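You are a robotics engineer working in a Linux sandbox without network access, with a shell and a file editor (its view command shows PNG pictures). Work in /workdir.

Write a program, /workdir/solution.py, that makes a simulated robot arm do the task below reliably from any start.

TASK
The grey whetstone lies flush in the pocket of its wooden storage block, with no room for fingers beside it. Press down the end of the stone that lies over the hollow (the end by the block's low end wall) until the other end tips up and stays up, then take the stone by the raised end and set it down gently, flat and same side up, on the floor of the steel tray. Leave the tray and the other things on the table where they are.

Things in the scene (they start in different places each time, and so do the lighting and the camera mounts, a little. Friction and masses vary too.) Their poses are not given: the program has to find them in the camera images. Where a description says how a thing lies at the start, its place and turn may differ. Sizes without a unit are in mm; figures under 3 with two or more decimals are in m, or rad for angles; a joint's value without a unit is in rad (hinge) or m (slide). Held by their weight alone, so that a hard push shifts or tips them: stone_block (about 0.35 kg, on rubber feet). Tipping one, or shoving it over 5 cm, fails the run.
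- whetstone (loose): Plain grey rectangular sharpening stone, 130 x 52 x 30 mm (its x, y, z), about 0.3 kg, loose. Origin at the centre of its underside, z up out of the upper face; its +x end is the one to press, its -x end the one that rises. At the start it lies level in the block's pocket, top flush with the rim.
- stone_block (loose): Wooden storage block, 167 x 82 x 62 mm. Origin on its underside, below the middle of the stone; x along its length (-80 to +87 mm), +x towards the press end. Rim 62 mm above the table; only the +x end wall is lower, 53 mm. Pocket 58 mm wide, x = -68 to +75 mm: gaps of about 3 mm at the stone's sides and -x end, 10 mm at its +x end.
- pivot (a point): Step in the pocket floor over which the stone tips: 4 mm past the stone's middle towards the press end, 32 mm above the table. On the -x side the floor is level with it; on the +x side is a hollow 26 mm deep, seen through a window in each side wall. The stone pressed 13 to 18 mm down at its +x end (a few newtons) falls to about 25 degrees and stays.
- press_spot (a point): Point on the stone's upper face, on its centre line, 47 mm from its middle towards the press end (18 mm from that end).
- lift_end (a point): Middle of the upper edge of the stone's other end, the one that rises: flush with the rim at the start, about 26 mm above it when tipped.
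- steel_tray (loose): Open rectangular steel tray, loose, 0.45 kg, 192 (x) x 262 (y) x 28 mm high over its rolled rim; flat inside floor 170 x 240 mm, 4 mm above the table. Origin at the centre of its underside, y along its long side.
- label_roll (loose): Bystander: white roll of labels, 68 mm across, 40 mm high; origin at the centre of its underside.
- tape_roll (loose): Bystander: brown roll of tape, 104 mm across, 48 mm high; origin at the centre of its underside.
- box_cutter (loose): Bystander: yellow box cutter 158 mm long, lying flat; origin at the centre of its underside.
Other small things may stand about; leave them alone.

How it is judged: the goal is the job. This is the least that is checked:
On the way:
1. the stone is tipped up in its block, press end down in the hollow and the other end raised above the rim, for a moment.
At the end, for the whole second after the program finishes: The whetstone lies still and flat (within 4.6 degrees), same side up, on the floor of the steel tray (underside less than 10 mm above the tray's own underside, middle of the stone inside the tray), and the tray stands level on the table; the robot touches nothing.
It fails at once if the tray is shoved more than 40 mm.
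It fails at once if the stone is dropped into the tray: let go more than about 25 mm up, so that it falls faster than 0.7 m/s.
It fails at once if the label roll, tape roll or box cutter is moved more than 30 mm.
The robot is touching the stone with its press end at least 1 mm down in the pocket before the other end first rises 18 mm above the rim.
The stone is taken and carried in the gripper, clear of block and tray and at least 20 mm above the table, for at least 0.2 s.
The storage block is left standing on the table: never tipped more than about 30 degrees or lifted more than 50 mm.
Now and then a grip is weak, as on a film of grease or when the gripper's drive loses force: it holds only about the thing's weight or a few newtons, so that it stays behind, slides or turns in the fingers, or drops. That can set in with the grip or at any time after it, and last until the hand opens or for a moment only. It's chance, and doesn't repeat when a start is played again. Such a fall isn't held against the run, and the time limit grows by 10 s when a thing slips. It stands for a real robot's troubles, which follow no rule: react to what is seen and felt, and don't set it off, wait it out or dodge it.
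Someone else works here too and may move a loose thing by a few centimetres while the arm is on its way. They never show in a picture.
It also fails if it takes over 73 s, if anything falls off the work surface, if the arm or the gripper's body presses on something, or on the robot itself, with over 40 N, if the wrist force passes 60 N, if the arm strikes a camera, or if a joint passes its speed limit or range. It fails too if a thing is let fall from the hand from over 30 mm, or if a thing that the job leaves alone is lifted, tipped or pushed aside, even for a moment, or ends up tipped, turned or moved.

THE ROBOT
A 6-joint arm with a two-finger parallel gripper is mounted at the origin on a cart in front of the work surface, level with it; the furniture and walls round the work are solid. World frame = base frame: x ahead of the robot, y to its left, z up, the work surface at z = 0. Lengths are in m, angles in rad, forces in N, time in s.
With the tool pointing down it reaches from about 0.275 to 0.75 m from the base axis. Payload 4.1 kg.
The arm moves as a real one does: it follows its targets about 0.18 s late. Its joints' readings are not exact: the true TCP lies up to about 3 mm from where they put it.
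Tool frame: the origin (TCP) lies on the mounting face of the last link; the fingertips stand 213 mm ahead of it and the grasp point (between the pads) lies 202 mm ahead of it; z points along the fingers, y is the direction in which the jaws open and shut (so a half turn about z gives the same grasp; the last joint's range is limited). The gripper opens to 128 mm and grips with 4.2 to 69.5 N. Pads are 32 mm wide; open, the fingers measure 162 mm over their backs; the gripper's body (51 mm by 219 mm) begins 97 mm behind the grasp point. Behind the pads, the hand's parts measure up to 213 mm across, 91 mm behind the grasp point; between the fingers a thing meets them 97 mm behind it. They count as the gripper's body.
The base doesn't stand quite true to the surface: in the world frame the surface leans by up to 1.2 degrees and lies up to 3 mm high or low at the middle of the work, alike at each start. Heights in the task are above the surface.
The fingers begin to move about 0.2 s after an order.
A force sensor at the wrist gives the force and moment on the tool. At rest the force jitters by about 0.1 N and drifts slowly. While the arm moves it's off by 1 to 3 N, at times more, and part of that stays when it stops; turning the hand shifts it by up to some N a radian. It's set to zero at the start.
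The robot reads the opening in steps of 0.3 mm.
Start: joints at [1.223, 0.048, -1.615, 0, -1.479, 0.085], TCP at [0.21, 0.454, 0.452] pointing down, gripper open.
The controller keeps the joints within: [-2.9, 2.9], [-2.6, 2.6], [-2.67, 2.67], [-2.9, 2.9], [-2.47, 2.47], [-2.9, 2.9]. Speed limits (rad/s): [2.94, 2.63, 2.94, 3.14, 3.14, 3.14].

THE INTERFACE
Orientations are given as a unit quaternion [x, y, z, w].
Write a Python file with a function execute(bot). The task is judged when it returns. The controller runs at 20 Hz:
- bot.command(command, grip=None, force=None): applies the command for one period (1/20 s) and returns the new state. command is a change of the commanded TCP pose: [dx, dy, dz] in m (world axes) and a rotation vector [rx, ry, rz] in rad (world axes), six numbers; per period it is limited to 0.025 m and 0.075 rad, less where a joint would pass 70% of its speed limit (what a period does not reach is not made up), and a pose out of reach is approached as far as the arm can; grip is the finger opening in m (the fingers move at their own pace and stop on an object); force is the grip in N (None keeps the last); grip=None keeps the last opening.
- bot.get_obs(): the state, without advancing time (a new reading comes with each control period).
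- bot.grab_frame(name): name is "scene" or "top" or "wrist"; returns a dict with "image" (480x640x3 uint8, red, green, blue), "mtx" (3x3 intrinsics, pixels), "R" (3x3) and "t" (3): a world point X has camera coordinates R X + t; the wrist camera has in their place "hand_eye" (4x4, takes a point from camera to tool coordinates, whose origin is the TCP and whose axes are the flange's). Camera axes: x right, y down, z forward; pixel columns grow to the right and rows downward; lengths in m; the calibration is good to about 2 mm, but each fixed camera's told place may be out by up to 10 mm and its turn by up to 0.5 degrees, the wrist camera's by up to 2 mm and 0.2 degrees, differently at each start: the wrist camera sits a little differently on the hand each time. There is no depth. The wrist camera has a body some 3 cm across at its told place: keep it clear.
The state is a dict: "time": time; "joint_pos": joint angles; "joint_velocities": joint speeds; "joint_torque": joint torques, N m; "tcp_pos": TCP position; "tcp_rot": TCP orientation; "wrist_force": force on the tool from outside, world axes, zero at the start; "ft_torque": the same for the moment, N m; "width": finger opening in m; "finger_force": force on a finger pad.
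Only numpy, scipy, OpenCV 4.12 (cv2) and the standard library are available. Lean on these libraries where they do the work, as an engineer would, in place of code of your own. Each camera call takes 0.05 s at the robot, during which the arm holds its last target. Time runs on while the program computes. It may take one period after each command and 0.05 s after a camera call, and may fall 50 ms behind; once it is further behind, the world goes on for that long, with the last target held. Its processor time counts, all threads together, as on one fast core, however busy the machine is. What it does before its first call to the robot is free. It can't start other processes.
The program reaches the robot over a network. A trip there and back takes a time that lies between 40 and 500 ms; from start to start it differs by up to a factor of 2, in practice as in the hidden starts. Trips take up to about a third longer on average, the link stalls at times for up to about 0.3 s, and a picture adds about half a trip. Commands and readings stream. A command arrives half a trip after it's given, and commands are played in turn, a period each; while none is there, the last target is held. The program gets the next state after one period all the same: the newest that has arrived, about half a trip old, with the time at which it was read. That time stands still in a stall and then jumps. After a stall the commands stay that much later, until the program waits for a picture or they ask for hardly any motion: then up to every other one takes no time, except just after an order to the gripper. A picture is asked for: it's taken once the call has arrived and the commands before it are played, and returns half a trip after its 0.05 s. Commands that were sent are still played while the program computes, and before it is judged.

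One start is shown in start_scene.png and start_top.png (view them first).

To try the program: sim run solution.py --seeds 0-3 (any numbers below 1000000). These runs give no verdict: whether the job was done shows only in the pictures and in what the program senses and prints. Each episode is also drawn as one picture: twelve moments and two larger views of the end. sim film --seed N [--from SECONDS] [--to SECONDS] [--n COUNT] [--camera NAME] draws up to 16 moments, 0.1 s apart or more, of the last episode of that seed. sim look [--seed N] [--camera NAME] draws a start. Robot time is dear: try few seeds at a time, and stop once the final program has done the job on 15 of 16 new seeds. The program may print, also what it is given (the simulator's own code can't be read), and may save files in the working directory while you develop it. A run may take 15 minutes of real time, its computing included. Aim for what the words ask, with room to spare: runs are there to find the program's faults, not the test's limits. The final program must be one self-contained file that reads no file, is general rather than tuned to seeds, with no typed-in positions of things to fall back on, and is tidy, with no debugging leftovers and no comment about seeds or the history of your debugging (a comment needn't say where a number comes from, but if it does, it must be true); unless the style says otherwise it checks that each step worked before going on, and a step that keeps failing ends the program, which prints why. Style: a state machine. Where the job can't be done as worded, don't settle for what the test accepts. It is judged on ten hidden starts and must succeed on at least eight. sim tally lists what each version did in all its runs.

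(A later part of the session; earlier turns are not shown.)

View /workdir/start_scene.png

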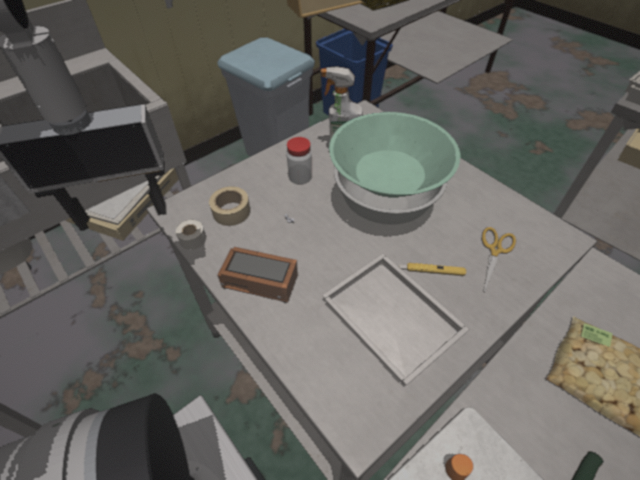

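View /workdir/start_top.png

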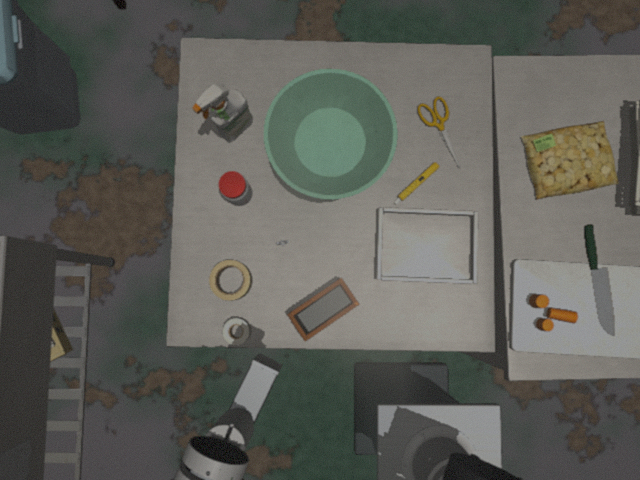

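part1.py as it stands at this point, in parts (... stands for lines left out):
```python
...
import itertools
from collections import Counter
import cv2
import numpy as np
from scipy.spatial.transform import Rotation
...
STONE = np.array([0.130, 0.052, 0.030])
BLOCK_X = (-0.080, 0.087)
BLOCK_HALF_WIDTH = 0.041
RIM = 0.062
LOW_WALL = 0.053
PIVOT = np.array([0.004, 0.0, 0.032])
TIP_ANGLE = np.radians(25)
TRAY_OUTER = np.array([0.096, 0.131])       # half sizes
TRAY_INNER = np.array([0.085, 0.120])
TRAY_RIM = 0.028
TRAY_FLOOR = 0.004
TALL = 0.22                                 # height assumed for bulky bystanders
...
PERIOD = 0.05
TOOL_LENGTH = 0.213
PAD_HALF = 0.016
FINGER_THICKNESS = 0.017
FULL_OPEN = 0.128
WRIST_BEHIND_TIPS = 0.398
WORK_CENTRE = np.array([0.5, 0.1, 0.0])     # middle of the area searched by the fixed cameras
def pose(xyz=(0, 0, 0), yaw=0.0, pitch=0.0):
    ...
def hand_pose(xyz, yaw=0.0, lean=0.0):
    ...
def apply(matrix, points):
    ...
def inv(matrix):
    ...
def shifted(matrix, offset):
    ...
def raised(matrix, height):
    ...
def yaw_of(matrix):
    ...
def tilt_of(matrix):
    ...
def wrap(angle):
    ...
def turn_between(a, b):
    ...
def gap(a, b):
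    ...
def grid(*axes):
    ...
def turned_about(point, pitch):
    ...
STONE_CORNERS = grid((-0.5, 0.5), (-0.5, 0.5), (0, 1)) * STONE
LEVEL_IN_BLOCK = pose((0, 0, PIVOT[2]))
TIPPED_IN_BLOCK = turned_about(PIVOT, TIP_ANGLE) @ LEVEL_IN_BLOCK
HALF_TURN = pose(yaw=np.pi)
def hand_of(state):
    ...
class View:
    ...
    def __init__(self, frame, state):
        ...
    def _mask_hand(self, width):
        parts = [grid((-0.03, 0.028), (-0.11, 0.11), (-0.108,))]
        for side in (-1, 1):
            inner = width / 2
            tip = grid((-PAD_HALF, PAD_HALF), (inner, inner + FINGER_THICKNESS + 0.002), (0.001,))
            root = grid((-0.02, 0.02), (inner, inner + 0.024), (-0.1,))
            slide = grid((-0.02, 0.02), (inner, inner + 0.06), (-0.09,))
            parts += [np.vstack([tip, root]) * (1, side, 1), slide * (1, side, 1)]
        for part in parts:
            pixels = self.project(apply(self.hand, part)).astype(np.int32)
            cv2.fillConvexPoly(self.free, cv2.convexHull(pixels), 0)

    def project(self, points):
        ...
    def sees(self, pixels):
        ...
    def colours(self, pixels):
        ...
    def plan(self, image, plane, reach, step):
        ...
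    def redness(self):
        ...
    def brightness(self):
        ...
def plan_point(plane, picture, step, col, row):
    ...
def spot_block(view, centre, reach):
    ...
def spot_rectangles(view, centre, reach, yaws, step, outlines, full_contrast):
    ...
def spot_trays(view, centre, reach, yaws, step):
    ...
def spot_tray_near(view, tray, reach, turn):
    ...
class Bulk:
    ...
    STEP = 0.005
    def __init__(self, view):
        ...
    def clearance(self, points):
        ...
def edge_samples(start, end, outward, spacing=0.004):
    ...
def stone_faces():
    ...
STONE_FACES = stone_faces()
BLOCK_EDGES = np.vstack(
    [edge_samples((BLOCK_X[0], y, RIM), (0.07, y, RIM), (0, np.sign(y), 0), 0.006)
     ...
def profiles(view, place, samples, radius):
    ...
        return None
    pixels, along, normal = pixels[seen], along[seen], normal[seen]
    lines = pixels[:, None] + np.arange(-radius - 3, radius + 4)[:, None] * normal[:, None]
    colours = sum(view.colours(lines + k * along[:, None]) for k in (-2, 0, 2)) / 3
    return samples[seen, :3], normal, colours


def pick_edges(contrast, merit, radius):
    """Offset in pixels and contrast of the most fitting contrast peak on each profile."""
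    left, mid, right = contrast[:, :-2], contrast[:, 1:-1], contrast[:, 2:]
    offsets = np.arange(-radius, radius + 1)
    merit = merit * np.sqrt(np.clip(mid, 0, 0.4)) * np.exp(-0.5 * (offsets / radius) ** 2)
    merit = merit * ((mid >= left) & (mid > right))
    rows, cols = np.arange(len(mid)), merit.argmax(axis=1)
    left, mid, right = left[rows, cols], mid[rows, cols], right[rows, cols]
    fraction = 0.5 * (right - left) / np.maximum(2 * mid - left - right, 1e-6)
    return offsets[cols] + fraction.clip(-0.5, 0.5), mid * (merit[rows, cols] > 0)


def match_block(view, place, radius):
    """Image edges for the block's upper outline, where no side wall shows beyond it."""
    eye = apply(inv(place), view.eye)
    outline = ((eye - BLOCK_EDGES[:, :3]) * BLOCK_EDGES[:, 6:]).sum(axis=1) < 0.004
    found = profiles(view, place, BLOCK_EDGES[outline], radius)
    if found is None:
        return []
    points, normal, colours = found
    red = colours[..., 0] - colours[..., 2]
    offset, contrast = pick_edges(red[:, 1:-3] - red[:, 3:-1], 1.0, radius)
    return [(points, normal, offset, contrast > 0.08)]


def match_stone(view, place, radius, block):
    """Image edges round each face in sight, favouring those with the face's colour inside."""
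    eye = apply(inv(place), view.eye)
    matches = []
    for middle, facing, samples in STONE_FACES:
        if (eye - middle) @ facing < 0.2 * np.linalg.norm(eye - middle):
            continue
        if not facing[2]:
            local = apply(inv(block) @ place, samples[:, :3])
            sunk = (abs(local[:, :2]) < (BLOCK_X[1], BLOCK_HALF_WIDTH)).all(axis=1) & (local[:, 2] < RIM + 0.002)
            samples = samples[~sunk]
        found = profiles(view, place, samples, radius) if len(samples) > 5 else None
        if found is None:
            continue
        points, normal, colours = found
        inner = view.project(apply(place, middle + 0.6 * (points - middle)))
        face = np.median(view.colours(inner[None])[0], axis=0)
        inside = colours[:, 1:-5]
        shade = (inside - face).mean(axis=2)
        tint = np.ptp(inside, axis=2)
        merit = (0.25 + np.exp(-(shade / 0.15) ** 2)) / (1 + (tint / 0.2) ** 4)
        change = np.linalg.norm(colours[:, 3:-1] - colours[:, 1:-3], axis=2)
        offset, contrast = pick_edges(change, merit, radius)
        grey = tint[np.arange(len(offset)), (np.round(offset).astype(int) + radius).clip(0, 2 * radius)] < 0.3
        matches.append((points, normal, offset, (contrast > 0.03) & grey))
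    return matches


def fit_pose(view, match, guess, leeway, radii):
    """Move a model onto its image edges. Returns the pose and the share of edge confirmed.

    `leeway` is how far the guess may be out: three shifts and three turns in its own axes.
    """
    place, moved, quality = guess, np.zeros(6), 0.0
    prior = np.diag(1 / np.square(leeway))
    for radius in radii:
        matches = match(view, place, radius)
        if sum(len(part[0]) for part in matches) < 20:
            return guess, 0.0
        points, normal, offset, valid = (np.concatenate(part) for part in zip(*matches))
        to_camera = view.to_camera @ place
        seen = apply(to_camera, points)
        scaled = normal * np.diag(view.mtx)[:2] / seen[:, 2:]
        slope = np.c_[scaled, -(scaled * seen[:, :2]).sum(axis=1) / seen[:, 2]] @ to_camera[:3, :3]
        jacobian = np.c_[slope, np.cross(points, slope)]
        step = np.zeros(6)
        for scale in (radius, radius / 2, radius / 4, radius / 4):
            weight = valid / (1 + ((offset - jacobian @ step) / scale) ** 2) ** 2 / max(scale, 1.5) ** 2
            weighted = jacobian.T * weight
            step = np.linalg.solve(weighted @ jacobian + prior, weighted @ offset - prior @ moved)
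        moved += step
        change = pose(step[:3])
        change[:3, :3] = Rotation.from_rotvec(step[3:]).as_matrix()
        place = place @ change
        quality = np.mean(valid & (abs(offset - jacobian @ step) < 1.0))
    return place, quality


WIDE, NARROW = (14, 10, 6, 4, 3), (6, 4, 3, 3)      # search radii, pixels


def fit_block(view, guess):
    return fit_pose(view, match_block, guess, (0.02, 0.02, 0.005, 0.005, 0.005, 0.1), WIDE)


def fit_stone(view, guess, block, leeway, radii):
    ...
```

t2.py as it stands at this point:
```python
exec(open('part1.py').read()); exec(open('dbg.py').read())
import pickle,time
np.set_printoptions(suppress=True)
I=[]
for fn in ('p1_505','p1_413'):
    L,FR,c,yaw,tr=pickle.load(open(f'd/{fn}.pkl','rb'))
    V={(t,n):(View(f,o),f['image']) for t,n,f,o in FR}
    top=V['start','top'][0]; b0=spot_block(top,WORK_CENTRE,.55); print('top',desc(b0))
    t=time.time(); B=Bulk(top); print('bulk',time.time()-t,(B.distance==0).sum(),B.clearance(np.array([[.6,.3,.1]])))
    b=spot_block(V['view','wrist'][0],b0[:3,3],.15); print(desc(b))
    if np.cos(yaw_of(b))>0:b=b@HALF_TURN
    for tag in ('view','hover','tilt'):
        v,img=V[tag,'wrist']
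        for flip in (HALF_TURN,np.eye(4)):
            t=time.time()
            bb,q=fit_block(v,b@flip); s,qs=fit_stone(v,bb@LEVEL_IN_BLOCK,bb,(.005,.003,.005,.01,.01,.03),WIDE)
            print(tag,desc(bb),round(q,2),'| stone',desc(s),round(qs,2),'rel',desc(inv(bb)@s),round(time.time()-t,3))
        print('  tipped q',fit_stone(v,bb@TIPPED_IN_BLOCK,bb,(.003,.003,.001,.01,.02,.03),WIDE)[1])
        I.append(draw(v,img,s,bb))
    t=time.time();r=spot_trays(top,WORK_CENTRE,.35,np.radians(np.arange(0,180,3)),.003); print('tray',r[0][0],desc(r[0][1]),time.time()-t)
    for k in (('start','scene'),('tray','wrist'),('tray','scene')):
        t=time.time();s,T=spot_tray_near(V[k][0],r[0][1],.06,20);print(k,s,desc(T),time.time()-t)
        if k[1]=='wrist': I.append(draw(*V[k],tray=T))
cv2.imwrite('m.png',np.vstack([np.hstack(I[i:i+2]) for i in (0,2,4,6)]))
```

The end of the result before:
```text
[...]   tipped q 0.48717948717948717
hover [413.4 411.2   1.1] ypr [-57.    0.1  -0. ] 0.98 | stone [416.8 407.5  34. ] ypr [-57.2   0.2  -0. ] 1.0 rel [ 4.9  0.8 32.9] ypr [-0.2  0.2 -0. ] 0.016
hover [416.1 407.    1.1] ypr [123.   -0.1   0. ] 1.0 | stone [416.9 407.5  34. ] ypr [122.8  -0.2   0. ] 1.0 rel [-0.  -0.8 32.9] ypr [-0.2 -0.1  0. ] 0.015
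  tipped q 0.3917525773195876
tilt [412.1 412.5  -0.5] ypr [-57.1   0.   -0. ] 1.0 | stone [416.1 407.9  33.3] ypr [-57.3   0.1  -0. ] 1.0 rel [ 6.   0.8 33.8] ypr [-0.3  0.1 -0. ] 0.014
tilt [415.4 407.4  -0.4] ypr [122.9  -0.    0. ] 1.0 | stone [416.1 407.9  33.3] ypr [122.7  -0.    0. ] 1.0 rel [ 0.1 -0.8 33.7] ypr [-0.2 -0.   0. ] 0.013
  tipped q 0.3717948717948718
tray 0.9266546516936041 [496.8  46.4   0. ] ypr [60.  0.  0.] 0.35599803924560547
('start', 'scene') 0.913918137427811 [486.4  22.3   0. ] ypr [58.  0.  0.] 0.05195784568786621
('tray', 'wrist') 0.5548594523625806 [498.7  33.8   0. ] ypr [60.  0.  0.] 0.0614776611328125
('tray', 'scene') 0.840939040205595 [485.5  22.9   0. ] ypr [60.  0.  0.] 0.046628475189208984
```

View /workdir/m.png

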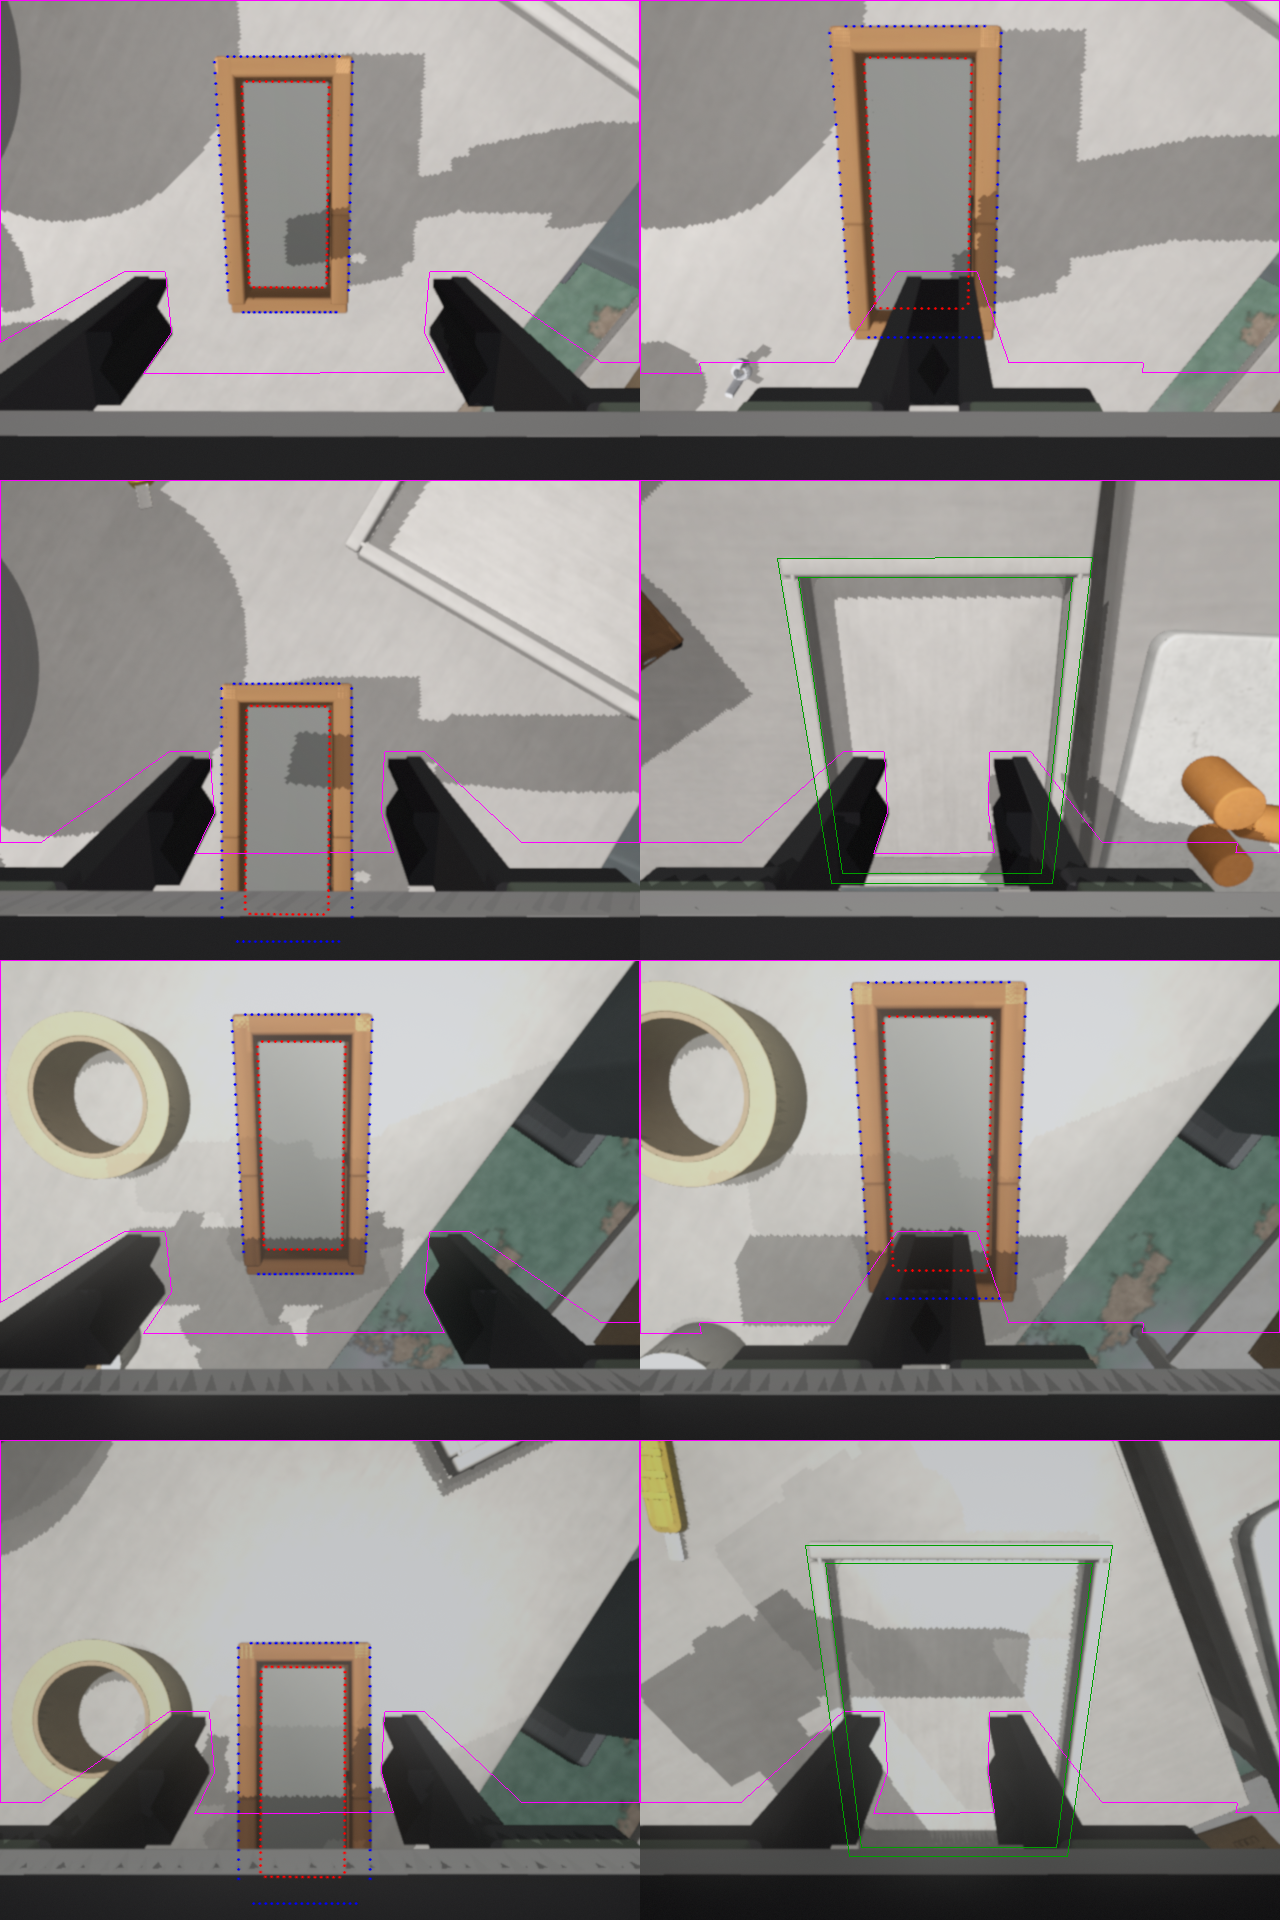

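```bash
cd /workdir; python3 - <<'E'
s=open('part1.py').read()
s=s.replace("grid((-0.03, 0.028), (-0.11, 0.11), (-0.108,))","grid((-0.03, 0.027), (-0.11, 0.11), (-0.117,))")
s=s.replace("(inner, inner + 0.06), (-0.09,))","(inner, inner + 0.06), (-0.098,))")
s=s.replace("""    red = colours[..., 0] - colours[..., 2]
""","""    red = relative(colours) @ (1, 0, -1)
""")
s=s.replace("""        change = np.linalg.norm(colours[:, 3:-1] - colours[:, 1:-3], axis=2)
""","""        levels = relative(colours)
        change = np.linalg.norm(levels[:, 3:-1] - levels[:, 1:-3], axis=2)
""")
s=s.replace('''def pick_edges(''','''def relative(colours):
    """Log colours as shares of each profile's mean brightness, which keeps edges in place."""
    levels = np.exp(colours)
    return levels / levels.mean(axis=(1, 2), keepdims=True)


def pick_edges(''')
s+='''

def search_stone(view, centre, block):
    """The stone anywhere near `centre`, a point on the table: (pose, quality)."""
    outlines = (STONE[:2] / 2 - (0.003, 0.001), STONE[:2] / 2 + (0.0, 0.001))
    yaws = np.radians(np.arange(0, 180, 5))
    guesses = []
    for top in (0.032, 0.055, 0.085):
        found = spot_rectangles(view, np.add(centre, (0, 0, top)), 0.14, yaws, 0.003, outlines, 0.05)
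        guesses += [place @ pose((0, 0, -STONE[2])) for _, place in found[:4]]
    fits = [fit_stone(view, guess, block, LOOSE, WIDE) for guess in guesses]
    place, _ = max(fits, key=lambda fit: fit[1])
    middle = (0, 0, STONE[2])
    return max((fit_stone(view, place @ turned_about(middle, pitch), block, LOOSE, WIDE)
                for pitch in (0, -0.3, 0.3)), key=lambda fit: fit[1])
'''
s=s.replace("""WIDE, NARROW = (14, 10, 6, 4, 3), (6, 4, 3, 3)      # search radii, pixels
""","""WIDE, NARROW = (14, 10, 6, 4, 3, 3), (6, 4, 3, 3)       # search radii, pixels
SEATED = (0.005, 0.003, 0.005, 0.015, 0.02, 0.03)       # leeway of a stone in the pocket
GRIPPED = (0.01, 0.002, 0.01, 0.015, 0.2, 0.02)
LOOSE = (0.02, 0.02, 0.02, 0.15, 0.25, 0.15)
""")
open('part1.py','w').write(s)
E
cat > part2.py <<'E'


# ---------------------------------------------------------------------------- planning

OPENING = STONE[1] + 0.018
FINGER_CLEARANCE = 0.0035


def box_distance(points, low, high):
    outside = np.maximum(np.subtract(low, points), points - high)
    return np.linalg.norm(np.maximum(outside, 0), axis=-1) + np.minimum(outside.max(axis=-1), 0)


def reachable(hand):
    """Whether the last joint, and the wrist's distance from the base, are well within range."""
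    wrist = apply(hand, (0, 0, -WRIST_BEHIND_TIPS))
    bearing = np.arctan2(wrist[1], wrist[0])
    return abs(wrap(yaw_of(hand) - bearing)) < 2.55 and 0.3 < np.hypot(*wrist[:2]) < 0.73


def upright_hand(xyz, yaw):
    """Fingers straight down, with the camera towards `yaw` if the last joint allows."""
    hand = hand_pose(xyz, yaw)
    return hand if reachable(hand) else hand @ HALF_TURN


def grasp_choices():
    """Hand poses across the stone's width, in its frame, and the merit of each."""
    pad = grid(np.linspace(-0.015, 0.015, 16), (0,), np.linspace(-0.021, -0.001, 11))
    hands, merits = [], []
    for x, z, lean in grid(np.arange(-0.056, 0.057, 0.004), np.arange(0.006, 0.024, 0.001),
                           np.radians((-20, -10, 0, 10, 20))):
        hand = hand_pose((x, 0, z), 0, lean)
        on_pad = apply(hand, pad)
        if on_pad[:, 2].min() < 0.006:
            continue
        covered = np.mean((abs(on_pad[:, 0]) < STONE[0] / 2) & (on_pad[:, 2] < STONE[2]))
        if covered > 0.3:
            hands.append(hand)
            merits.append(min(covered, 0.8) - 3 * abs(x) - 1.5 * lean ** 2)
    return np.array(hands), np.array(merits)


GRASPS, GRASP_MERITS = grasp_choices()
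FINGER_POINTS = grid((-PAD_HALF, 0, PAD_HALF),
                     np.outer((-1, 1), (STONE[1] / 2 + 0.004, OPENING / 2 + FINGER_THICKNESS)).ravel(),
                     (0, -0.015, -0.035))
HAND_POINTS = np.vstack([grid((-0.026, 0.026), np.linspace(-0.11, 0.11, 7), (-0.108, -0.15, -0.19)),
                         grid((0.065, 0.097), (-0.006, 0.026), (-0.177,))])


def plan_grasp(stone, block, tray, yaw):
    """The best hand pose for taking the stone, its camera towards `yaw` if possible, or None."""
    hands = stone @ GRASPS
    points = np.einsum("nij,mj->nmi", hands[:, :3, :3], FINGER_POINTS) + hands[:, None, :3, 3]
    by_block, by_tray = apply(inv(block), points), apply(inv(tray), points)
    room = box_distance(by_block, (BLOCK_X[0], -BLOCK_HALF_WIDTH, 0), (BLOCK_X[1], BLOCK_HALF_WIDTH, RIM))
    round_tray = box_distance(by_tray, (*-TRAY_OUTER, -1), (*TRAY_OUTER, TRAY_RIM))
    in_tray = (TRAY_INNER - abs(by_tray[..., :2])).min(axis=-1)
    room = np.minimum(room, np.maximum(round_tray, in_tray)).min(axis=1)
    tilt = np.arccos(np.clip(-hands[:, 2, 2], -1, 1))
    merit = GRASP_MERITS + 10 * np.minimum(room, 0.008) - np.maximum(tilt - 0.3, 0)
    merit[(room < FINGER_CLEARANCE) | (tilt > 0.7)] = -np.inf
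    for index in np.argsort(-merit)[:50]:
        if np.isfinite(merit[index]):
            options = sorted((hands[index], hands[index] @ HALF_TURN),
                             key=lambda hand: abs(wrap(yaw_of(hand) - yaw)))
            for hand in filter(reachable, options):
                return hand
    return None


def plan_place(tray, held, bulk, yaw):
    """Where on the tray's floor to lay the stone, whose pose in the hand is `held`, or None.

    Weighs the room to the tray's walls, the hand's room to bulky things and the turn from `yaw`.
    """
    grip = inv(held)
    outline = np.vstack([STONE_CORNERS, apply(grip, FINGER_POINTS)])
    best, most = None, -np.inf
    for turn in np.radians(np.arange(0, 360, 10)):
        turned = pose((0, 0, TRAY_FLOOR), turn)
        points = apply(turned, outline)[:, :2]
        low, high = points.min(axis=0), points.max(axis=0)
        for offset in grid((0, -0.015, 0.015), (0, -0.025, 0.025)):
            wall = (TRAY_INNER - (high - low) / 2 - abs(offset)).min()
            if wall < 0.012:
                continue
            place = tray @ shifted(turned, (*(offset - (low + high) / 2), 0))
            hand = place @ grip
            room = bulk.clearance(apply(hand, HAND_POINTS))
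            merit = (min(wall, 0.03) + 0.1 * wall + 1.5 * min(room, 0.04)
                     - 0.005 * abs(hand_turn(yaw, hand)))
            if merit > most and room > 0.01 and reachable(hand):
                best, most = place, merit
    return best


def hand_turn(yaw, goal):
    """The turn about the vertical from `yaw` to the hand pose `goal`, within the last joint's range."""
    bearing = np.arctan2(goal[1, 3], goal[0, 3])
    return wrap(yaw_of(goal) - bearing) - wrap(yaw - bearing)


def levelled(stone, about):
    """The stone's pose when turned level about the world point `about`."""
    level = pose(yaw=yaw_of(stone))
    return shifted(level, about - apply(level, apply(inv(stone), about)))


# ------------------------------------------------------------------------------ motion

class Failure(Exception):
    """The job can't go on."""


class Bump(Exception):
    """The hand met something it shouldn't have."""


class Arm:
    BUMP_FORCE = 20.0

    def __init__(self, bot):
        self.bot = bot
        self.state = bot.get_obs()
        self.target = hand_of(self.state)
        self.order = {}

    @property
    def hand(self):
        return hand_of(self.state)

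    @property
    def force(self):
        return np.asarray(self.state["wrist_force"])

    @property
    def moment(self):
        """The moment on the tool, in its own axes."""
        return self.hand[:3, :3].T @ self.state["ft_torque"]

    def grip(self, opening, force):
        """Order the fingers; the order goes out with the next step."""
        self.order = {"grip": opening, "force": force}

    def step(self, target):
        flange = (0, 0, -TOOL_LENGTH)
        shift = apply(target, flange) - apply(self.target, flange)
        self.state = self.bot.command(np.r_[shift, turn_between(self.target, target)], **self.order)
        self.target, self.order = target, {}

    def wait(self, done, seconds):
        """Hold the target until done() or the time is up; says whether it was done."""
        for _ in range(round(seconds / PERIOD)):
            self.step(self.target)
            if done():
                return True
        return False

    def lag(self):
        return gap(self.hand, self.target) + 0.2 * np.linalg.norm(turn_between(self.hand, self.target))

    def settle(self):
        self.wait(lambda: self.lag() < 0.0012 and abs(self.state["joint_velocities"]).max() < 0.015, 1.5)

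    def await_fingers(self, done):
        return self.wait(lambda: done(self.state["width"]), 2.0)

    def move(self, goal, speed=0.3, turn_speed=1.0, stop=lambda: False):
        """Go smoothly to `goal`. Returns False if stop() ended the move early."""
        start = self.target
        yaw = hand_turn(yaw_of(start), goal)
        tilt = turn_between(pose(yaw=yaw) @ start, goal) @ pose(yaw=yaw)[:3, :3]
        seconds = max(gap(start, goal) / speed, (abs(yaw) + 2 * np.linalg.norm(tilt)) / turn_speed,
                      np.sqrt(gap(start, goal) / 0.6), 0.1)
        steps = int(np.ceil(np.pi / 2 * seconds / PERIOD))
        for share in (1 - np.cos(np.linspace(0, np.pi, steps + 1)[1:])) / 2:
            target = start + share * (goal - start)
            turned = Rotation.from_euler("z", share * yaw) * Rotation.from_rotvec(share * tilt)
            target[:3, :3] = turned.as_matrix() @ start[:3, :3]
            self.step(target)
            if np.linalg.norm(self.force) > self.BUMP_FORCE:
                self.halt()
                raise Bump
            if stop():
                return False
        return True

    def halt(self):
        """Take the target back to where the hand was last known to be."""
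        goal = self.hand
        while gap(self.target, goal) > 1e-6:
            way = goal[:3, 3] - self.target[:3, 3]
            self.step(shifted(self.target, way * min(1, 0.01 / np.linalg.norm(way))))

    def feel(self, path, speed, limit, stop=lambda: False):
        """From rest, slide the hand through the points `path` until it meets a force of `limit`.

        Says whether it met that force.
        """
        rest = self.force
        path = np.vstack([self.target[:3, 3], path])
        run = np.r_[0, np.cumsum(np.linalg.norm(np.diff(path, axis=0), axis=1))]
        for done in np.arange(1, run[-1] / speed / PERIOD + 16) * speed * PERIOD:
            target = self.target.copy()
            target[:3, 3] = [np.interp(done, run, axis) for axis in path.T]
            self.step(target)
            if np.linalg.norm(self.force - rest) > limit:
                self.halt()
                return True
            if stop() or (done > run[-1] and self.lag() < 0.0007):
                break
        return False

    def look(self, camera="wrist"):
        frame = self.bot.grab_frame(camera)
        self.state = self.bot.get_obs()
        return View(frame, self.state)


# ----------------------------------------------------------------------------- the job

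class Job:
    """The state machine. Each state is a method that returns the next state, or None."""
    TRIES = {"survey": 3, "inspect": 16, "search": 5, "press": 5, "grasp": 6, "lift": 5, "carry": 9,
             "set_down": 4, "put_back": 3, "release": 6}
    TIME_LIMIT = 73.0
    SLIP_ALLOWANCE = 10.0
    GRIP_FORCE = 60.0
    CARRY_HEIGHT = RIM + 0.025      # of the stone's lowest point
    GOOD_FIT = 0.72

    def __init__(self, bot):
        self.arm = Arm(bot)
        self.block = self.tray = self.bulk = None
        self.stone = None           # where it was last seen, or is expected
        self.held = None            # its pose in the hand
        self.place = None           # its planned pose in the tray
        self.press_end_known = False
        self.press_depth = 0.0105
        self.slipped = False

    def run(self):
        state, visits = self.survey, Counter()
        while state:
            name = state.__name__
            visits[name] += 1
            if visits[name] > self.TRIES[name]:
                raise Failure(f"the step '{name}' keeps failing")
            if self.held is None and self.arm.state["time"] > self.TIME_LIMIT + self.slipped * self.SLIP_ALLOWANCE - 6:
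                raise Failure(f"no time left for the step '{name}'")
            self.say(name)
            try:
                state = state()
            except Bump:
                self.say("the hand met something; backing off")
                self.arm.step(raised(self.arm.target, 0.005))
                self.arm.settle()
                state = self.inspect if self.held is None else self.put_back

    def say(self, text):
        print(f"{self.arm.state['time']:5.1f} s  {text}")

    # States.

    def survey(self):
        """Find block, tray and bulky things with the fixed cameras."""
        top = self.arm.look("top")
        block = spot_block(top, WORK_CENTRE, 0.55)
        if block is None:
            self.say("no block in sight")
            return self.survey
        if block[:3, 0] @ block[:3, 3] > 0:     # start with the half turn that suits the wrist
            block = block @ HALF_TURN
        self.block, self.stone = block, block @ LEVEL_IN_BLOCK
        self.bulk = self.bulk or Bulk(top)
        if not self.find_tray(top):
            self.say("no tray in sight")
            return self.survey
        return self.inspect

    def inspect(self):
        """Look at the stone from close above and choose what to do with it."""
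        view = self.look_down_on(self.stone, 0.135)
        block_seen = self.update_block(view)
        if not self.press_end_known and not (block_seen and self.find_press_end(view)):
            return self.inspect if block_seen else self.survey
        guesses = [(self.block @ LEVEL_IN_BLOCK, SEATED), (self.block @ TIPPED_IN_BLOCK, SEATED)] * block_seen
        for guess, leeway in guesses + [(self.stone, LOOSE)]:
            stone, quality = fit_stone(view, guess, self.block, leeway, WIDE)
            if quality > (0.85 if leeway is SEATED else self.GOOD_FIT):
                break
        else:
            return self.search
        expected, self.stone = self.stone, stone
        if gap(expected, stone) > 0.025:
            return self.inspect
        in_block = inv(self.block) @ stone
        if gap(in_block, LEVEL_IN_BLOCK) < 0.012 and tilt_of(in_block) < 0.1:
            return self.press
        if gap(stone, self.tray) < 0.25:
            self.update_tray(view)
        if self.lies_in_tray():
            self.say("done: the stone lies flat in the tray")
            return None
        return self.grasp

    def search(self):
        """Look for a stone that isn't where it was expected, from higher up."""
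        view = self.look_down_on(self.stone @ pose((0, np.random.uniform(-0.04, 0.04), 0)), 0.2)
        self.update_block(view)
        stone, quality = search_stone(view, (*self.stone[:2, 3], self.block[2, 3]), self.block)
        if quality < 0.6:
            return self.search
        self.stone = stone if stone[:3, 0] @ self.stone[:3, 0] > 0 else stone @ HALF_TURN
        return self.inspect

    def press(self):
        """Press the stone's end over the hollow down with the shut fingers."""
        arm = self.arm
        spot = apply(self.block, (0.049, 0, RIM))
        hand = upright_hand(spot, yaw_of(self.block) + np.pi)
        arm.grip(0.0, 30)
        arm.move(raised(hand, 0.012))
        arm.settle()
        if not arm.await_fingers(lambda width: width < 0.003):
            return self.inspect
        if not self.still_there(arm.look()):
            return self.inspect
        hand = upright_hand(apply(self.block, (0.049, 0, RIM)), yaw_of(hand))
        arm.move(raised(hand, 0.003))
        arm.settle()
        arm.feel([raised(hand, -self.press_depth)[:3, 3]], 0.012, 5.0)
        arm.wait(lambda: False, 0.2)
        self.press_depth = min(self.press_depth + 0.0025, 0.018)
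        arm.move(raised(hand, 0.03))
        self.stone = self.block @ TIPPED_IN_BLOCK
        return self.inspect

    def grasp(self):
        """Close the fingers on the stone's sides, clear of block and tray."""
        arm = self.arm
        hand = plan_grasp(self.stone, self.block, self.tray, yaw_of(arm.target))
        if hand is None:
            raise Failure("no room for the fingers beside the stone")
        held = inv(hand) @ self.stone
        arm.grip(OPENING, 30)
        arm.move(hand @ pose((0, 0, -0.04)))
        arm.settle()
        if not self.still_there(arm.look()):
            return self.inspect
        hand = self.stone @ inv(held)
        arm.move(hand @ pose((0, 0, -0.024)))
        arm.settle()
        if arm.feel([hand[:3, 3]], 0.025, 5.0):
            arm.move(arm.target @ pose((0, 0, -0.002)))
            if gap(arm.target, hand) > 0.008:
                self.say("the fingers were stopped on the way down")
                arm.move(hand @ pose((0, 0, -0.04)))
                return self.inspect
        arm.grip(0.0, self.GRIP_FORCE)
        arm.await_fingers(lambda width: width < STONE[1] + 0.003)
        arm.wait(lambda: False, 0.3)
        if abs(arm.state["width"] - STONE[1]) > 0.004:
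            self.say("the fingers did not close on the stone")
            return self.release
        self.held = inv(arm.hand) @ self.stone
        return self.lift

    def lift(self):
        """Draw the stone clear, then turn it level at carrying height, checking the grip each time."""
        arm = self.arm
        away = np.zeros(3)
        if gap(self.stone, self.block @ TIPPED_IN_BLOCK) < 0.015:
            away = -0.006 * self.block[:3, 0]
        clear = shifted(arm.target, away + (0, 0, 0.03))
        for goal in (lambda: clear, lambda: self.carrying_pose(self.level_hand())):
            arm.move(goal(), 0.08, 0.7, self.dropped)
            arm.settle()
            if self.dropped():
                return self.release
            if not self.grip_unchanged(arm.look()):
                return self.put_back
        return self.carry

    def carry(self):
        """Bring the stone over the tray, and see that both are as planned."""
        arm = self.arm
        hand = self.level_hand()
        flat = inv(hand) @ levelled(hand @ self.held, hand[:3, 3])
        self.place = plan_place(self.tray, flat, self.bulk, yaw_of(hand))
        if self.place is None:
            self.say("no safe way to lay the stone in the tray")
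            return self.put_back
        arm.move(self.carrying_pose(hand), 0.1, 0.7, self.dropped)
        arm.settle()
        rest = arm.moment
        arrived = arm.move(self.carrying_pose(self.place @ inv(flat)), 0.18, 0.8,
                           lambda: self.dropped() or np.linalg.norm(arm.moment - rest) > 0.25)
        if not arrived and not self.dropped():
            arm.halt()
        arm.settle()
        if self.dropped():
            return self.release
        view, planned = arm.look(), self.tray
        if not self.grip_unchanged(view) or not arrived:
            return self.carry
        if not self.update_tray(view):
            if not self.find_tray(arm.look("scene")):
                raise Failure("the tray is out of sight")
            return self.carry
        if gap(planned, self.tray) > 0.02:
            return self.carry
        self.place = self.tray @ inv(planned) @ self.place
        self.over_place = self.place @ inv(flat)
        return self.set_down

    def set_down(self):
        """Lower the stone on to the tray's floor by feel."""
        arm, floor = self.arm, self.place[2, 3]
        arm.move(self.at_height(self.over_place, floor + TRAY_RIM + 0.01), 0.12, stop=self.dropped)
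        arm.settle()
        if self.dropped():
            return self.release
        view, planned = arm.look(), self.tray
        self.update_tray(view)
        if not self.grip_unchanged(view) or gap(planned, self.tray) > 0.012:
            return self.carry
        arm.move(self.at_height(self.over_place, floor + 0.012), 0.08, stop=self.dropped)
        arm.settle()
        if not self.lay_down(0.028) and not self.dropped():
            raise Failure("the tray's floor was not felt")
        return self.release

    def put_back(self):
        """Lower a badly held stone on to whatever is below, to take it anew."""
        if not self.lay_down(0.12) and not self.dropped():
            raise Failure("nothing was felt below the stone")
        return self.release

    def release(self):
        """Open the fingers and draw them back."""
        arm = self.arm
        arm.grip(OPENING, 30)
        self.held = None
        if not arm.await_fingers(lambda width: width > OPENING - 0.004):
            return self.release
        arm.wait(lambda: False, 0.15)
        arm.move(arm.target @ pose((0, 0, -0.04)), 0.12)
        return self.inspect

    # What is where.

    def look_down_on(self, stone, height):
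        arm = self.arm
        hand = upright_hand((*stone[:2, 3], max(height, stone[2, 3] + 0.1)), yaw_of(stone) + np.pi)
        hand = hand @ pose((-0.035, -0.01, 0))
        if arm.target[2, 3] < RIM + 0.025:
            arm.move(raised(arm.target, RIM + 0.03 - arm.target[2, 3]))
        arm.grip(FULL_OPEN, 30)
        arm.move(hand)
        arm.settle()
        return arm.look()

    def update_block(self, view):
        """Fit the block anew if the view shows it; says whether it did."""
        block, quality = fit_block(view, self.block)
        if quality < 0.85:
            rough = spot_block(view, self.block[:3, 3], 0.2)
            if rough is not None:
                rough = rough if rough[:3, 0] @ self.block[:3, 0] > 0 else rough @ HALF_TURN
                block, quality = fit_block(view, raised(rough, self.block[2, 3]))
        if quality > 0.6:
            self.block = block
        return quality > 0.6

    def find_press_end(self, view):
        """Choose the block's half turn that puts the stone where it belongs in the pocket."""
        options = []
        for guess in (self.block, self.block @ HALF_TURN):
            block, _ = fit_block(view, guess)
            stone, quality = fit_stone(view, block @ LEVEL_IN_BLOCK, block, SEATED, WIDE)
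            if quality > 0.85:
                options.append((abs((inv(block) @ stone)[0, 3]), block))
        if len(options) == 2 and gap(self.stone, self.block @ LEVEL_IN_BLOCK) < 0.02:
            self.block = min(options, key=lambda option: option[0])[1]
            self.press_end_known = True
        self.stone = self.block @ LEVEL_IN_BLOCK
        return self.press_end_known

    def still_there(self, view):
        """A last look before touching the stone: refine its pose, unless it has been moved."""
        stone, quality = fit_stone(view, self.stone, self.block, SEATED, NARROW)
        if quality < self.GOOD_FIT or gap(stone, self.stone) > 0.006:
            self.say("the stone is not where it was")
            return False
        self.stone = stone
        self.update_block(view)
        return True

    def find_tray(self, view):
        """Search a fixed camera's picture for the tray, and cross-check with the other one."""
        found = spot_trays(view, WORK_CENTRE, 0.35, np.radians(np.arange(0, 180, 3)), 0.003)
        distinct = []
        for score, tray in found:
            if all(gap(tray, other) > 0.04 for _, other in distinct):
                distinct.append((score, tray))
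        other = self.arm.look("scene" if self.tray is None else "top")
        score, tray = max(((score * spot_tray_near(other, tray, 0.04, 4)[0], tray)
                           for score, tray in distinct[:3]), key=lambda pair: pair[0])
        if score > 0.45:
            self.tray = tray
        return score > 0.45

    def update_tray(self, view):
        tray = raised(self.tray, self.block[2, 3] - self.tray[2, 3])
        score, tray = spot_tray_near(view, tray, 0.07, 20)
        if score > 0.45:
            self.tray = tray
        return score > 0.45

    def lies_in_tray(self):
        corners = apply(inv(self.tray) @ self.stone, STONE_CORNERS)
        return (tilt_of(self.stone) < 0.07 and corners[:, 2].min() < TRAY_FLOOR + 0.014
                and (abs(corners[:, :2]) < TRAY_OUTER).all())

    # The stone in the hand.

    def dropped(self):
        """Follow the held stone, and say whether the fingers have lost it."""
        if self.held is not None and self.arm.state["width"] < STONE[1] - 0.008:
            self.say("the stone slipped out of the fingers")
            self.held, self.slipped = None, True
        elif self.held is not None:
            self.stone = self.arm.hand @ self.held
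        return self.held is None

    def grip_unchanged(self, view):
        """Measure how the stone sits in the fingers, and say whether that is as before."""
        before = view.hand @ self.held
        stone, quality = fit_stone(view, before, self.block, GRIPPED, NARROW)
        if quality < 0.8:
            turns = np.radians(np.arange(-90, 91, 15))
            guesses = [view.hand @ turned_about((0, 0, -0.008), turn) @ self.held for turn in turns]
            fits = [fit_stone(view, guess, self.block, GRIPPED, WIDE) for guess in guesses
                    if guess[2, 3] < before[2, 3] + 0.002]
            stone, quality = max(fits + [(stone, quality)], key=lambda fit: fit[1])
        turn = np.linalg.norm(turn_between(before, stone))
        if quality > 0.5:
            self.stone, self.held = stone, inv(view.hand) @ stone
        if quality > 0.5 and turn < 0.08 and gap(before, stone) < 0.006:
            return True
        self.say(f"the stone has moved in the fingers ({np.degrees(turn):.0f} degrees)")
        self.slipped = True
        return False

    def level_hand(self):
        """The hand turned so that the stone is level, if that needs no great lean."""
        hand = self.arm.target
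        level = levelled(hand @ self.held, hand[:3, 3]) @ inv(self.held)
        return level if tilt_of(level) < 0.5 else hand

    def at_height(self, hand, height):
        """`hand` moved up or down to put the stone's lowest corner at `height`."""
        return raised(hand, height - apply(hand @ self.held, STONE_CORNERS)[:, 2].min())

    def carrying_pose(self, hand):
        return self.at_height(hand, self.block[2, 3] + self.CARRY_HEIGHT)

    def lay_down(self, travel):
        """Lower the stone until it touches; if it hangs askew, let it swivel down flat."""
        arm = self.arm
        if not arm.feel([raised(arm.target, -travel)[:3, 3]], 0.012, 4.0, self.dropped):
            return False
        grip = arm.target[:3, 3]
        stone = arm.target @ self.held
        if tilt_of(stone) > 0.12:
            corners = apply(stone, STONE_CORNERS)
            foot = corners[np.argsort(corners[:, 2])[:2]].mean(axis=0)
            turn = turn_between(stone, pose(yaw=yaw_of(stone)))
            arm.grip(0.0, 8)
            arm.wait(lambda: False, 0.5)
            arc = Rotation.from_rotvec(np.outer(np.linspace(0.1, 1, 10), turn))
            arm.feel(foot + arc.apply(grip - foot), 0.035, 6.0, self.dropped)
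        return True


def execute(bot):
    try:
        Job(bot).run()
    except Failure as reason:
        print(f"Stopped: {reason}.")
E
cat > harness.py <<'E'

# ---- development harness (not part of the solution)
import pickle, traceback, time as _t
_execute=execute
class Rec:
    def __init__(s,bot): s.b=bot; s.L=[]; s.F=[]; s.state='';s.hook=None
    def get_obs(s): return s.b.get_obs()
    def command(s,c,**k):
        if s.hook: k=s.hook(k)
        o=s.b.command(c,**k); s.L.append((s.state,np.array(c),k,o)); return o
    def grab_frame(s,n):
        f=s.b.grab_frame(n); s.F.append(dict(state=s.state,n=n,f=f,o=s.b.get_obs())); return f
def execute(bot):
    np.set_printoptions(suppress=True)
    r=Rec(bot); job=Job(r); say=job.say
    def say2(t):
        if r.F and 'stone' not in r.F[-1]: r.F[-1].update(stone=job.stone,block=job.block,tray=job.tray,held=job.held)
        if t in job.TRIES: r.state=t
        say(t)
    job.say=say2
    look=job.arm.look
    def look2(c='wrist'):
        if r.F and 'stone' not in r.F[-1]: r.F[-1].update(stone=job.stone,block=job.block,tray=job.tray,held=job.held)
        return look(c)
    job.arm.look=look2
    G=globals()
    if VERBOSE:
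      for name in ('fit_stone','fit_block','spot_tray_near'):
        def mk(fn,name):
            def w(*a):
                x=fn(*a); T,q=(x[1],x[0]) if name=='spot_tray_near' else x
                if r.state!='search': print('         ',name,desc(T),round(q,2))
                return x
            return w
        G[name]=mk(G.setdefault('_o'+name,G[name]),name)
    if 'inject' in G: inject(r,job)
    try: job.run()
    except Failure as e: print('Stopped:',e)
    except Exception: print(traceback.format_exc())
    say2('end')
    tag=int(r.F[0]['f']['image'].astype(np.int64)[::40,::40].sum()%100000); tag=f"{int(abs(r.F[0]['f']['t'][0])*1e5)}_{TAG}"
    pickle.dump((r.L,r.F),open(f'/workdir/d/r_{tag}.pkl','wb')); print('saved',tag)
E
cat > build.sh <<'E'
#!/bin/bash
# build.sh TAG VERBOSE [inject file]
cat part1.py part2.py > solution.py
(cat solution.py dbg.py; echo "TAG='$1';VERBOSE=$2"; [ -n "$3" ] && cat $3; cat harness.py) > dev.py
E
chmod +x build.sh; ./build.sh a 1
cat > t3.py <<'E'
exec(open('solution.py').read()); exec(open('dbg.py').read())
import time
print(len(GRASPS))
b=pose((.5,.3,0),2.5); tr=pose((.5,0,0),.3); s=b@TIPPED_IN_BLOCK
t=time.time(); h=plan_grasp(s,b,tr,2.5+np.pi); print(time.time()-t, desc(inv(s)@h), desc(inv(b)@h))
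class B:
    def clearance(s,p): return 1
t=time.time(); print(desc(plan_place(tr,inv(h)@s,B(),yaw_of(h))),time.time()-t)
E
python3 t3.py; python3 t2.py | grep -v tipped | head -12
```

```text
2153
0.05255317687988281 [-48.   0.  18.] ypr [-180.   10. -180.] [-35.5   0.   70.3] ypr [-180.  -15. -180.]
[490.2   1.8   4. ] ypr [117.2   0.    0. ] 0.009035110473632812
top [505.2 224.9   0. ] ypr [121.   0.   0.]
bulk 0.026336193084716797 6083 0.03999999910593033
[515.9 227.1   0. ] ypr [121.   0.   0.]
view [514.5 230.4  -4.2] ypr [-59.1  -0.    0. ] 0.99 | stone [516.6 225.3  31.2] ypr [-59.4   0.2  -0.1] 1.0 rel [ 5.5 -0.8 35.4] ypr [-0.3  0.3 -0.1] 0.019
view [516.6 226.2  -1.3] ypr [121.   -0.1   0. ] 1.0 | stone [516.5 225.3  31.2] ypr [120.6  -0.3   0.1] 1.0 rel [-0.6  0.6 32.6] ypr [-0.4 -0.2  0.1] 0.017
hover [514.4 230.   -2. ] ypr [-59.1   0.   -0. ] 1.0 | stone [517.1 224.8  29.1] ypr [-59.5   0.2  -0. ] 1.0 rel [ 5.9 -0.4 31.1] ypr [-0.4  0.2  0. ] 0.018
hover [517.  225.7  -2. ] ypr [121.   -0.1   0. ] 1.0 | stone [517.1 224.8  29.1] ypr [120.5  -0.2  -0. ] 1.0 rel [-0.9  0.4 31.1] ypr [-0.4 -0.1 -0. ] 0.019
tilt [513.3 230.7  -3.1] ypr [-59.1   0.   -0. ] 1.0 | stone [516.3 224.7  29.1] ypr [-59.6   0.1   0. ] 1.0 rel [ 6.7 -0.5 32.2] ypr [-0.5  0.1  0. ] 0.017
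tilt [516.4 225.4  -3.1] ypr [120.9  -0.    0. ] 1.0 | stone [516.3 224.6  29.1] ypr [120.4  -0.   -0. ] 1.0 rel [-0.6  0.5 32.2] ypr [-0.5 -0.  -0. ] 0.017
tray 1.0 [434. -50.   0.] ypr [90.  0.  0.] 0.37581729888916016
('start', 'scene') 0.9078122635390918 [438. -52.   0.] ypr [90.  0.  0.] 0.05791521072387695
('tray', 'wrist') 0.7352174396948423 [446. -46.   0.] ypr [90.  0.  0.] 0.059476375579833984
```

```bash
cd /workdir; sim run dev.py --seeds 2
```

```text
seed 2: ran (6.47 s, 0.57 s of it while the program computed)
  peaks (forces smoothed over 0.04 s; joint_speed as a share of its limit): {'wrist_N': 0.27, 'joint_speed': 0.23}
  printed:
      0.0 s  survey
              spot_tray_near [483.1  47.4   0. ] ypr [34.  0.  0.] 1.0
              spot_tray_near [49.4 35.5  0. ] ypr [142.   0.   0.] 0.38
              spot_tray_near [147.1 121.2   0. ] ypr [10.  0.  0.] 0.38
      0.9 s  inspect
              fit_block [523.  336.5  -0. ] ypr [128.8  -0.1  -0. ] 1.0
              fit_block [523.  336.5  -0.2] ypr [128.8  -0.3  -0. ] 1.0
              fit_stone [522.7 336.6  32.3] ypr [128.3  -0.9  -0.1] 0.99
              fit_block [519.7 340.4  -4.3] ypr [-51.2   0.1  -0. ] 0.98
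              fit_stone [522.7 336.6  32.1] ypr [-51.7   1.    0. ] 0.99
    Traceback (most recent call last):
      File "/workdir/dev.py", line 1081, in execute
        try: job.run()
             ~~~~~~~^^
      File "/workdir/dev.py", line 689, in run
        state = state()
      File "/workdir/dev.py", line 723, in inspect
        guesses = [(self.block @ LEVEL_IN_BLOCK, SEATED), (self.block @ TIPPED_IN_BLOCK, SEATED)] * block_seen
                  ~~~~~~~~~~~~~~~~~~~~~~~~~~~~~~~~~~~~~~~~~~~~~~~~~~~~~~~~~~~~~~~~~~~~~~~~~~~~~~~~^~~~~~~~~~~~
    TypeError: can't multiply sequence by non-int of type 'numpy.bool'
    
      5.0 s  end
    saved 30931_a
seed 2 drawn, picture: /workdir/pics/film_4_2.png
1 run
```

```bash
cd /workdir; sed -i 's/quality = np.mean(valid & (abs(offset - jacobian @ step) < 1.0))/quality = float(np.mean(valid \& (abs(offset - jacobian @ step) < 1.0)))/' part1.py; ./build.sh a 1; wc -l solution.py; sim run dev.py --seeds 2
cat > show.py <<'E'
import sys,pickle
exec(open('solution.py').read()); exec(open('dbg.py').read())
L,F=pickle.load(open(f'd/r_{sys.argv[1]}.pkl','rb'))
F=[x for x in F if x['n']=='wrist']
if len(sys.argv)>2: F=F[int(sys.argv[2]):int(sys.argv[3])]
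I=[]
for x in F:
    v=View(x['f'],x['o']); im=draw(v,x['f']['image'],x.get('stone'),x.get('block'),x.get('tray'))
    cv2.putText(im,f"{x['state']} {x['o']['time']:.1f}",(10,465),0,.8,(0,255,255),2); I.append(im)
while len(I)%3: I.append(I[0]*0)
cv2.imwrite('m.png',np.vstack([np.hstack(I[i:i+3]) for i in range(0,len(I),3)]))
E
cat > log.py <<'E'
import sys,pickle
exec(open('solution.py').read())
np.set_printoptions(precision=2,suppress=True,linewidth=200,floatmode='fixed')
L,F=pickle.load(open(f'd/r_{sys.argv[1]}.pkl','rb'))
a,b=float(sys.argv[2]),float(sys.argv[3]); n=int(sys.argv[4]) if len(sys.argv)>4 else 1
for s,c,k,o in L[::n]:
    if a<=o['time']<=b:
        h=hand_of(o); print(f"{o['time']:.2f} {s} dz{c[2]*1000:.1f}",h[:3,3]*1000,'F',o['wrist_force'],'M',h[:3,:3].T@o['ft_torque'],f"w{o['width']*1000:.1f} ff{o['finger_force']:.1f}",k or '')
E
```

```text
1027 solution.py
seed 2: ran (23.62 s, 0.31 s of it while the program computed)
  peaks (forces smoothed over 0.04 s; joint_speed as a share of its limit): {'wrist_N': 10.44, 'joint_speed': 0.23}
  printed:
      0.0 s  survey
              spot_tray_near [483.1  47.4   0. ] ypr [34.  0.  0.] 1.0
              spot_tray_near [61.7 51.3  0. ] ypr [142.   0.   0.] 0.38
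              spot_tray_near [149.  121.5   0. ] ypr [10.  0.  0.] 0.39
      0.7 s  inspect
              fit_block [522.9 336.5  -0.1] ypr [128.8  -0.1  -0. ] 1.0
              fit_block [522.8 336.6  -0.2] ypr [128.8  -0.3  -0. ] 1.0
              fit_stone [522.6 336.6  32.2] ypr [128.3  -0.9  -0.1] 0.99
              fit_block [519.6 340.4  -4.4] ypr [-51.2   0.1  -0. ] 0.98
              fit_stone [522.5 336.6  32. ] ypr [-51.7   1.    0. ] 0.99
              fit_stone [522.6 336.6  32.2] ypr [128.3  -0.9  -0.1] 0.99
      4.6 s  press
              fit_stone [521.3 337.8  31.8] ypr [128.5  -1.3  -0.1] 0.94
              fit_block [523.1 336.2  -1.2] ypr [128.9  -0.3   0. ] 1.0
      8.6 s  inspect
              fit_block [524.1 335.4  -0.1] ypr [129.   -0.4   0. ] 1.0
              fit_stone [526.  333.4  32.3] ypr [129.4  -0.8   0. ] 0.99
      9.8 s  press
              fit_stone [525.6 332.9  31.4] ypr [129.6  -1.   -0. ] 0.96
              fit_block [524.  334.5  -1.4] ypr [129.   -0.4   0. ] 1.0
     14.7 s  inspect
              fit_block [528.4 330.   -0.7] ypr [129.4  -0.5   0.1] 1.0
              fit_stone [530.8 328.   32.1] ypr [129.2  -0.9   0.1] 0.97
     16.2 s  press
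              fit_stone [531.5 327.1  31.5] ypr [129.4  -1.    0.1] 0.97
              fit_block [528.7 329.6  -1.2] ypr [129.4  -0.5   0.1] 1.0
     20.6 s  inspect
              fit_block [531.3 327.4  -0.7] ypr [129.5  -0.6   0.1] 1.0
              fit_stone [533.5 326.2  28.2] ypr [128.9  -0.3   0.1] 0.63
              fit_stone [531.9 328.8  32.8] ypr [129.   24.2  -0.1] 0.4
              fit_stone [534.2 325.6  31.7] ypr [129.2  10.7  -0.1] 0.82
     22.1 s  grasp
    Stopped: no room for the fingers beside the stone
     22.1 s  end
    saved 30931_a
seed 2 drawn, picture: /workdir/pics/film_5_2.png
1 run
```

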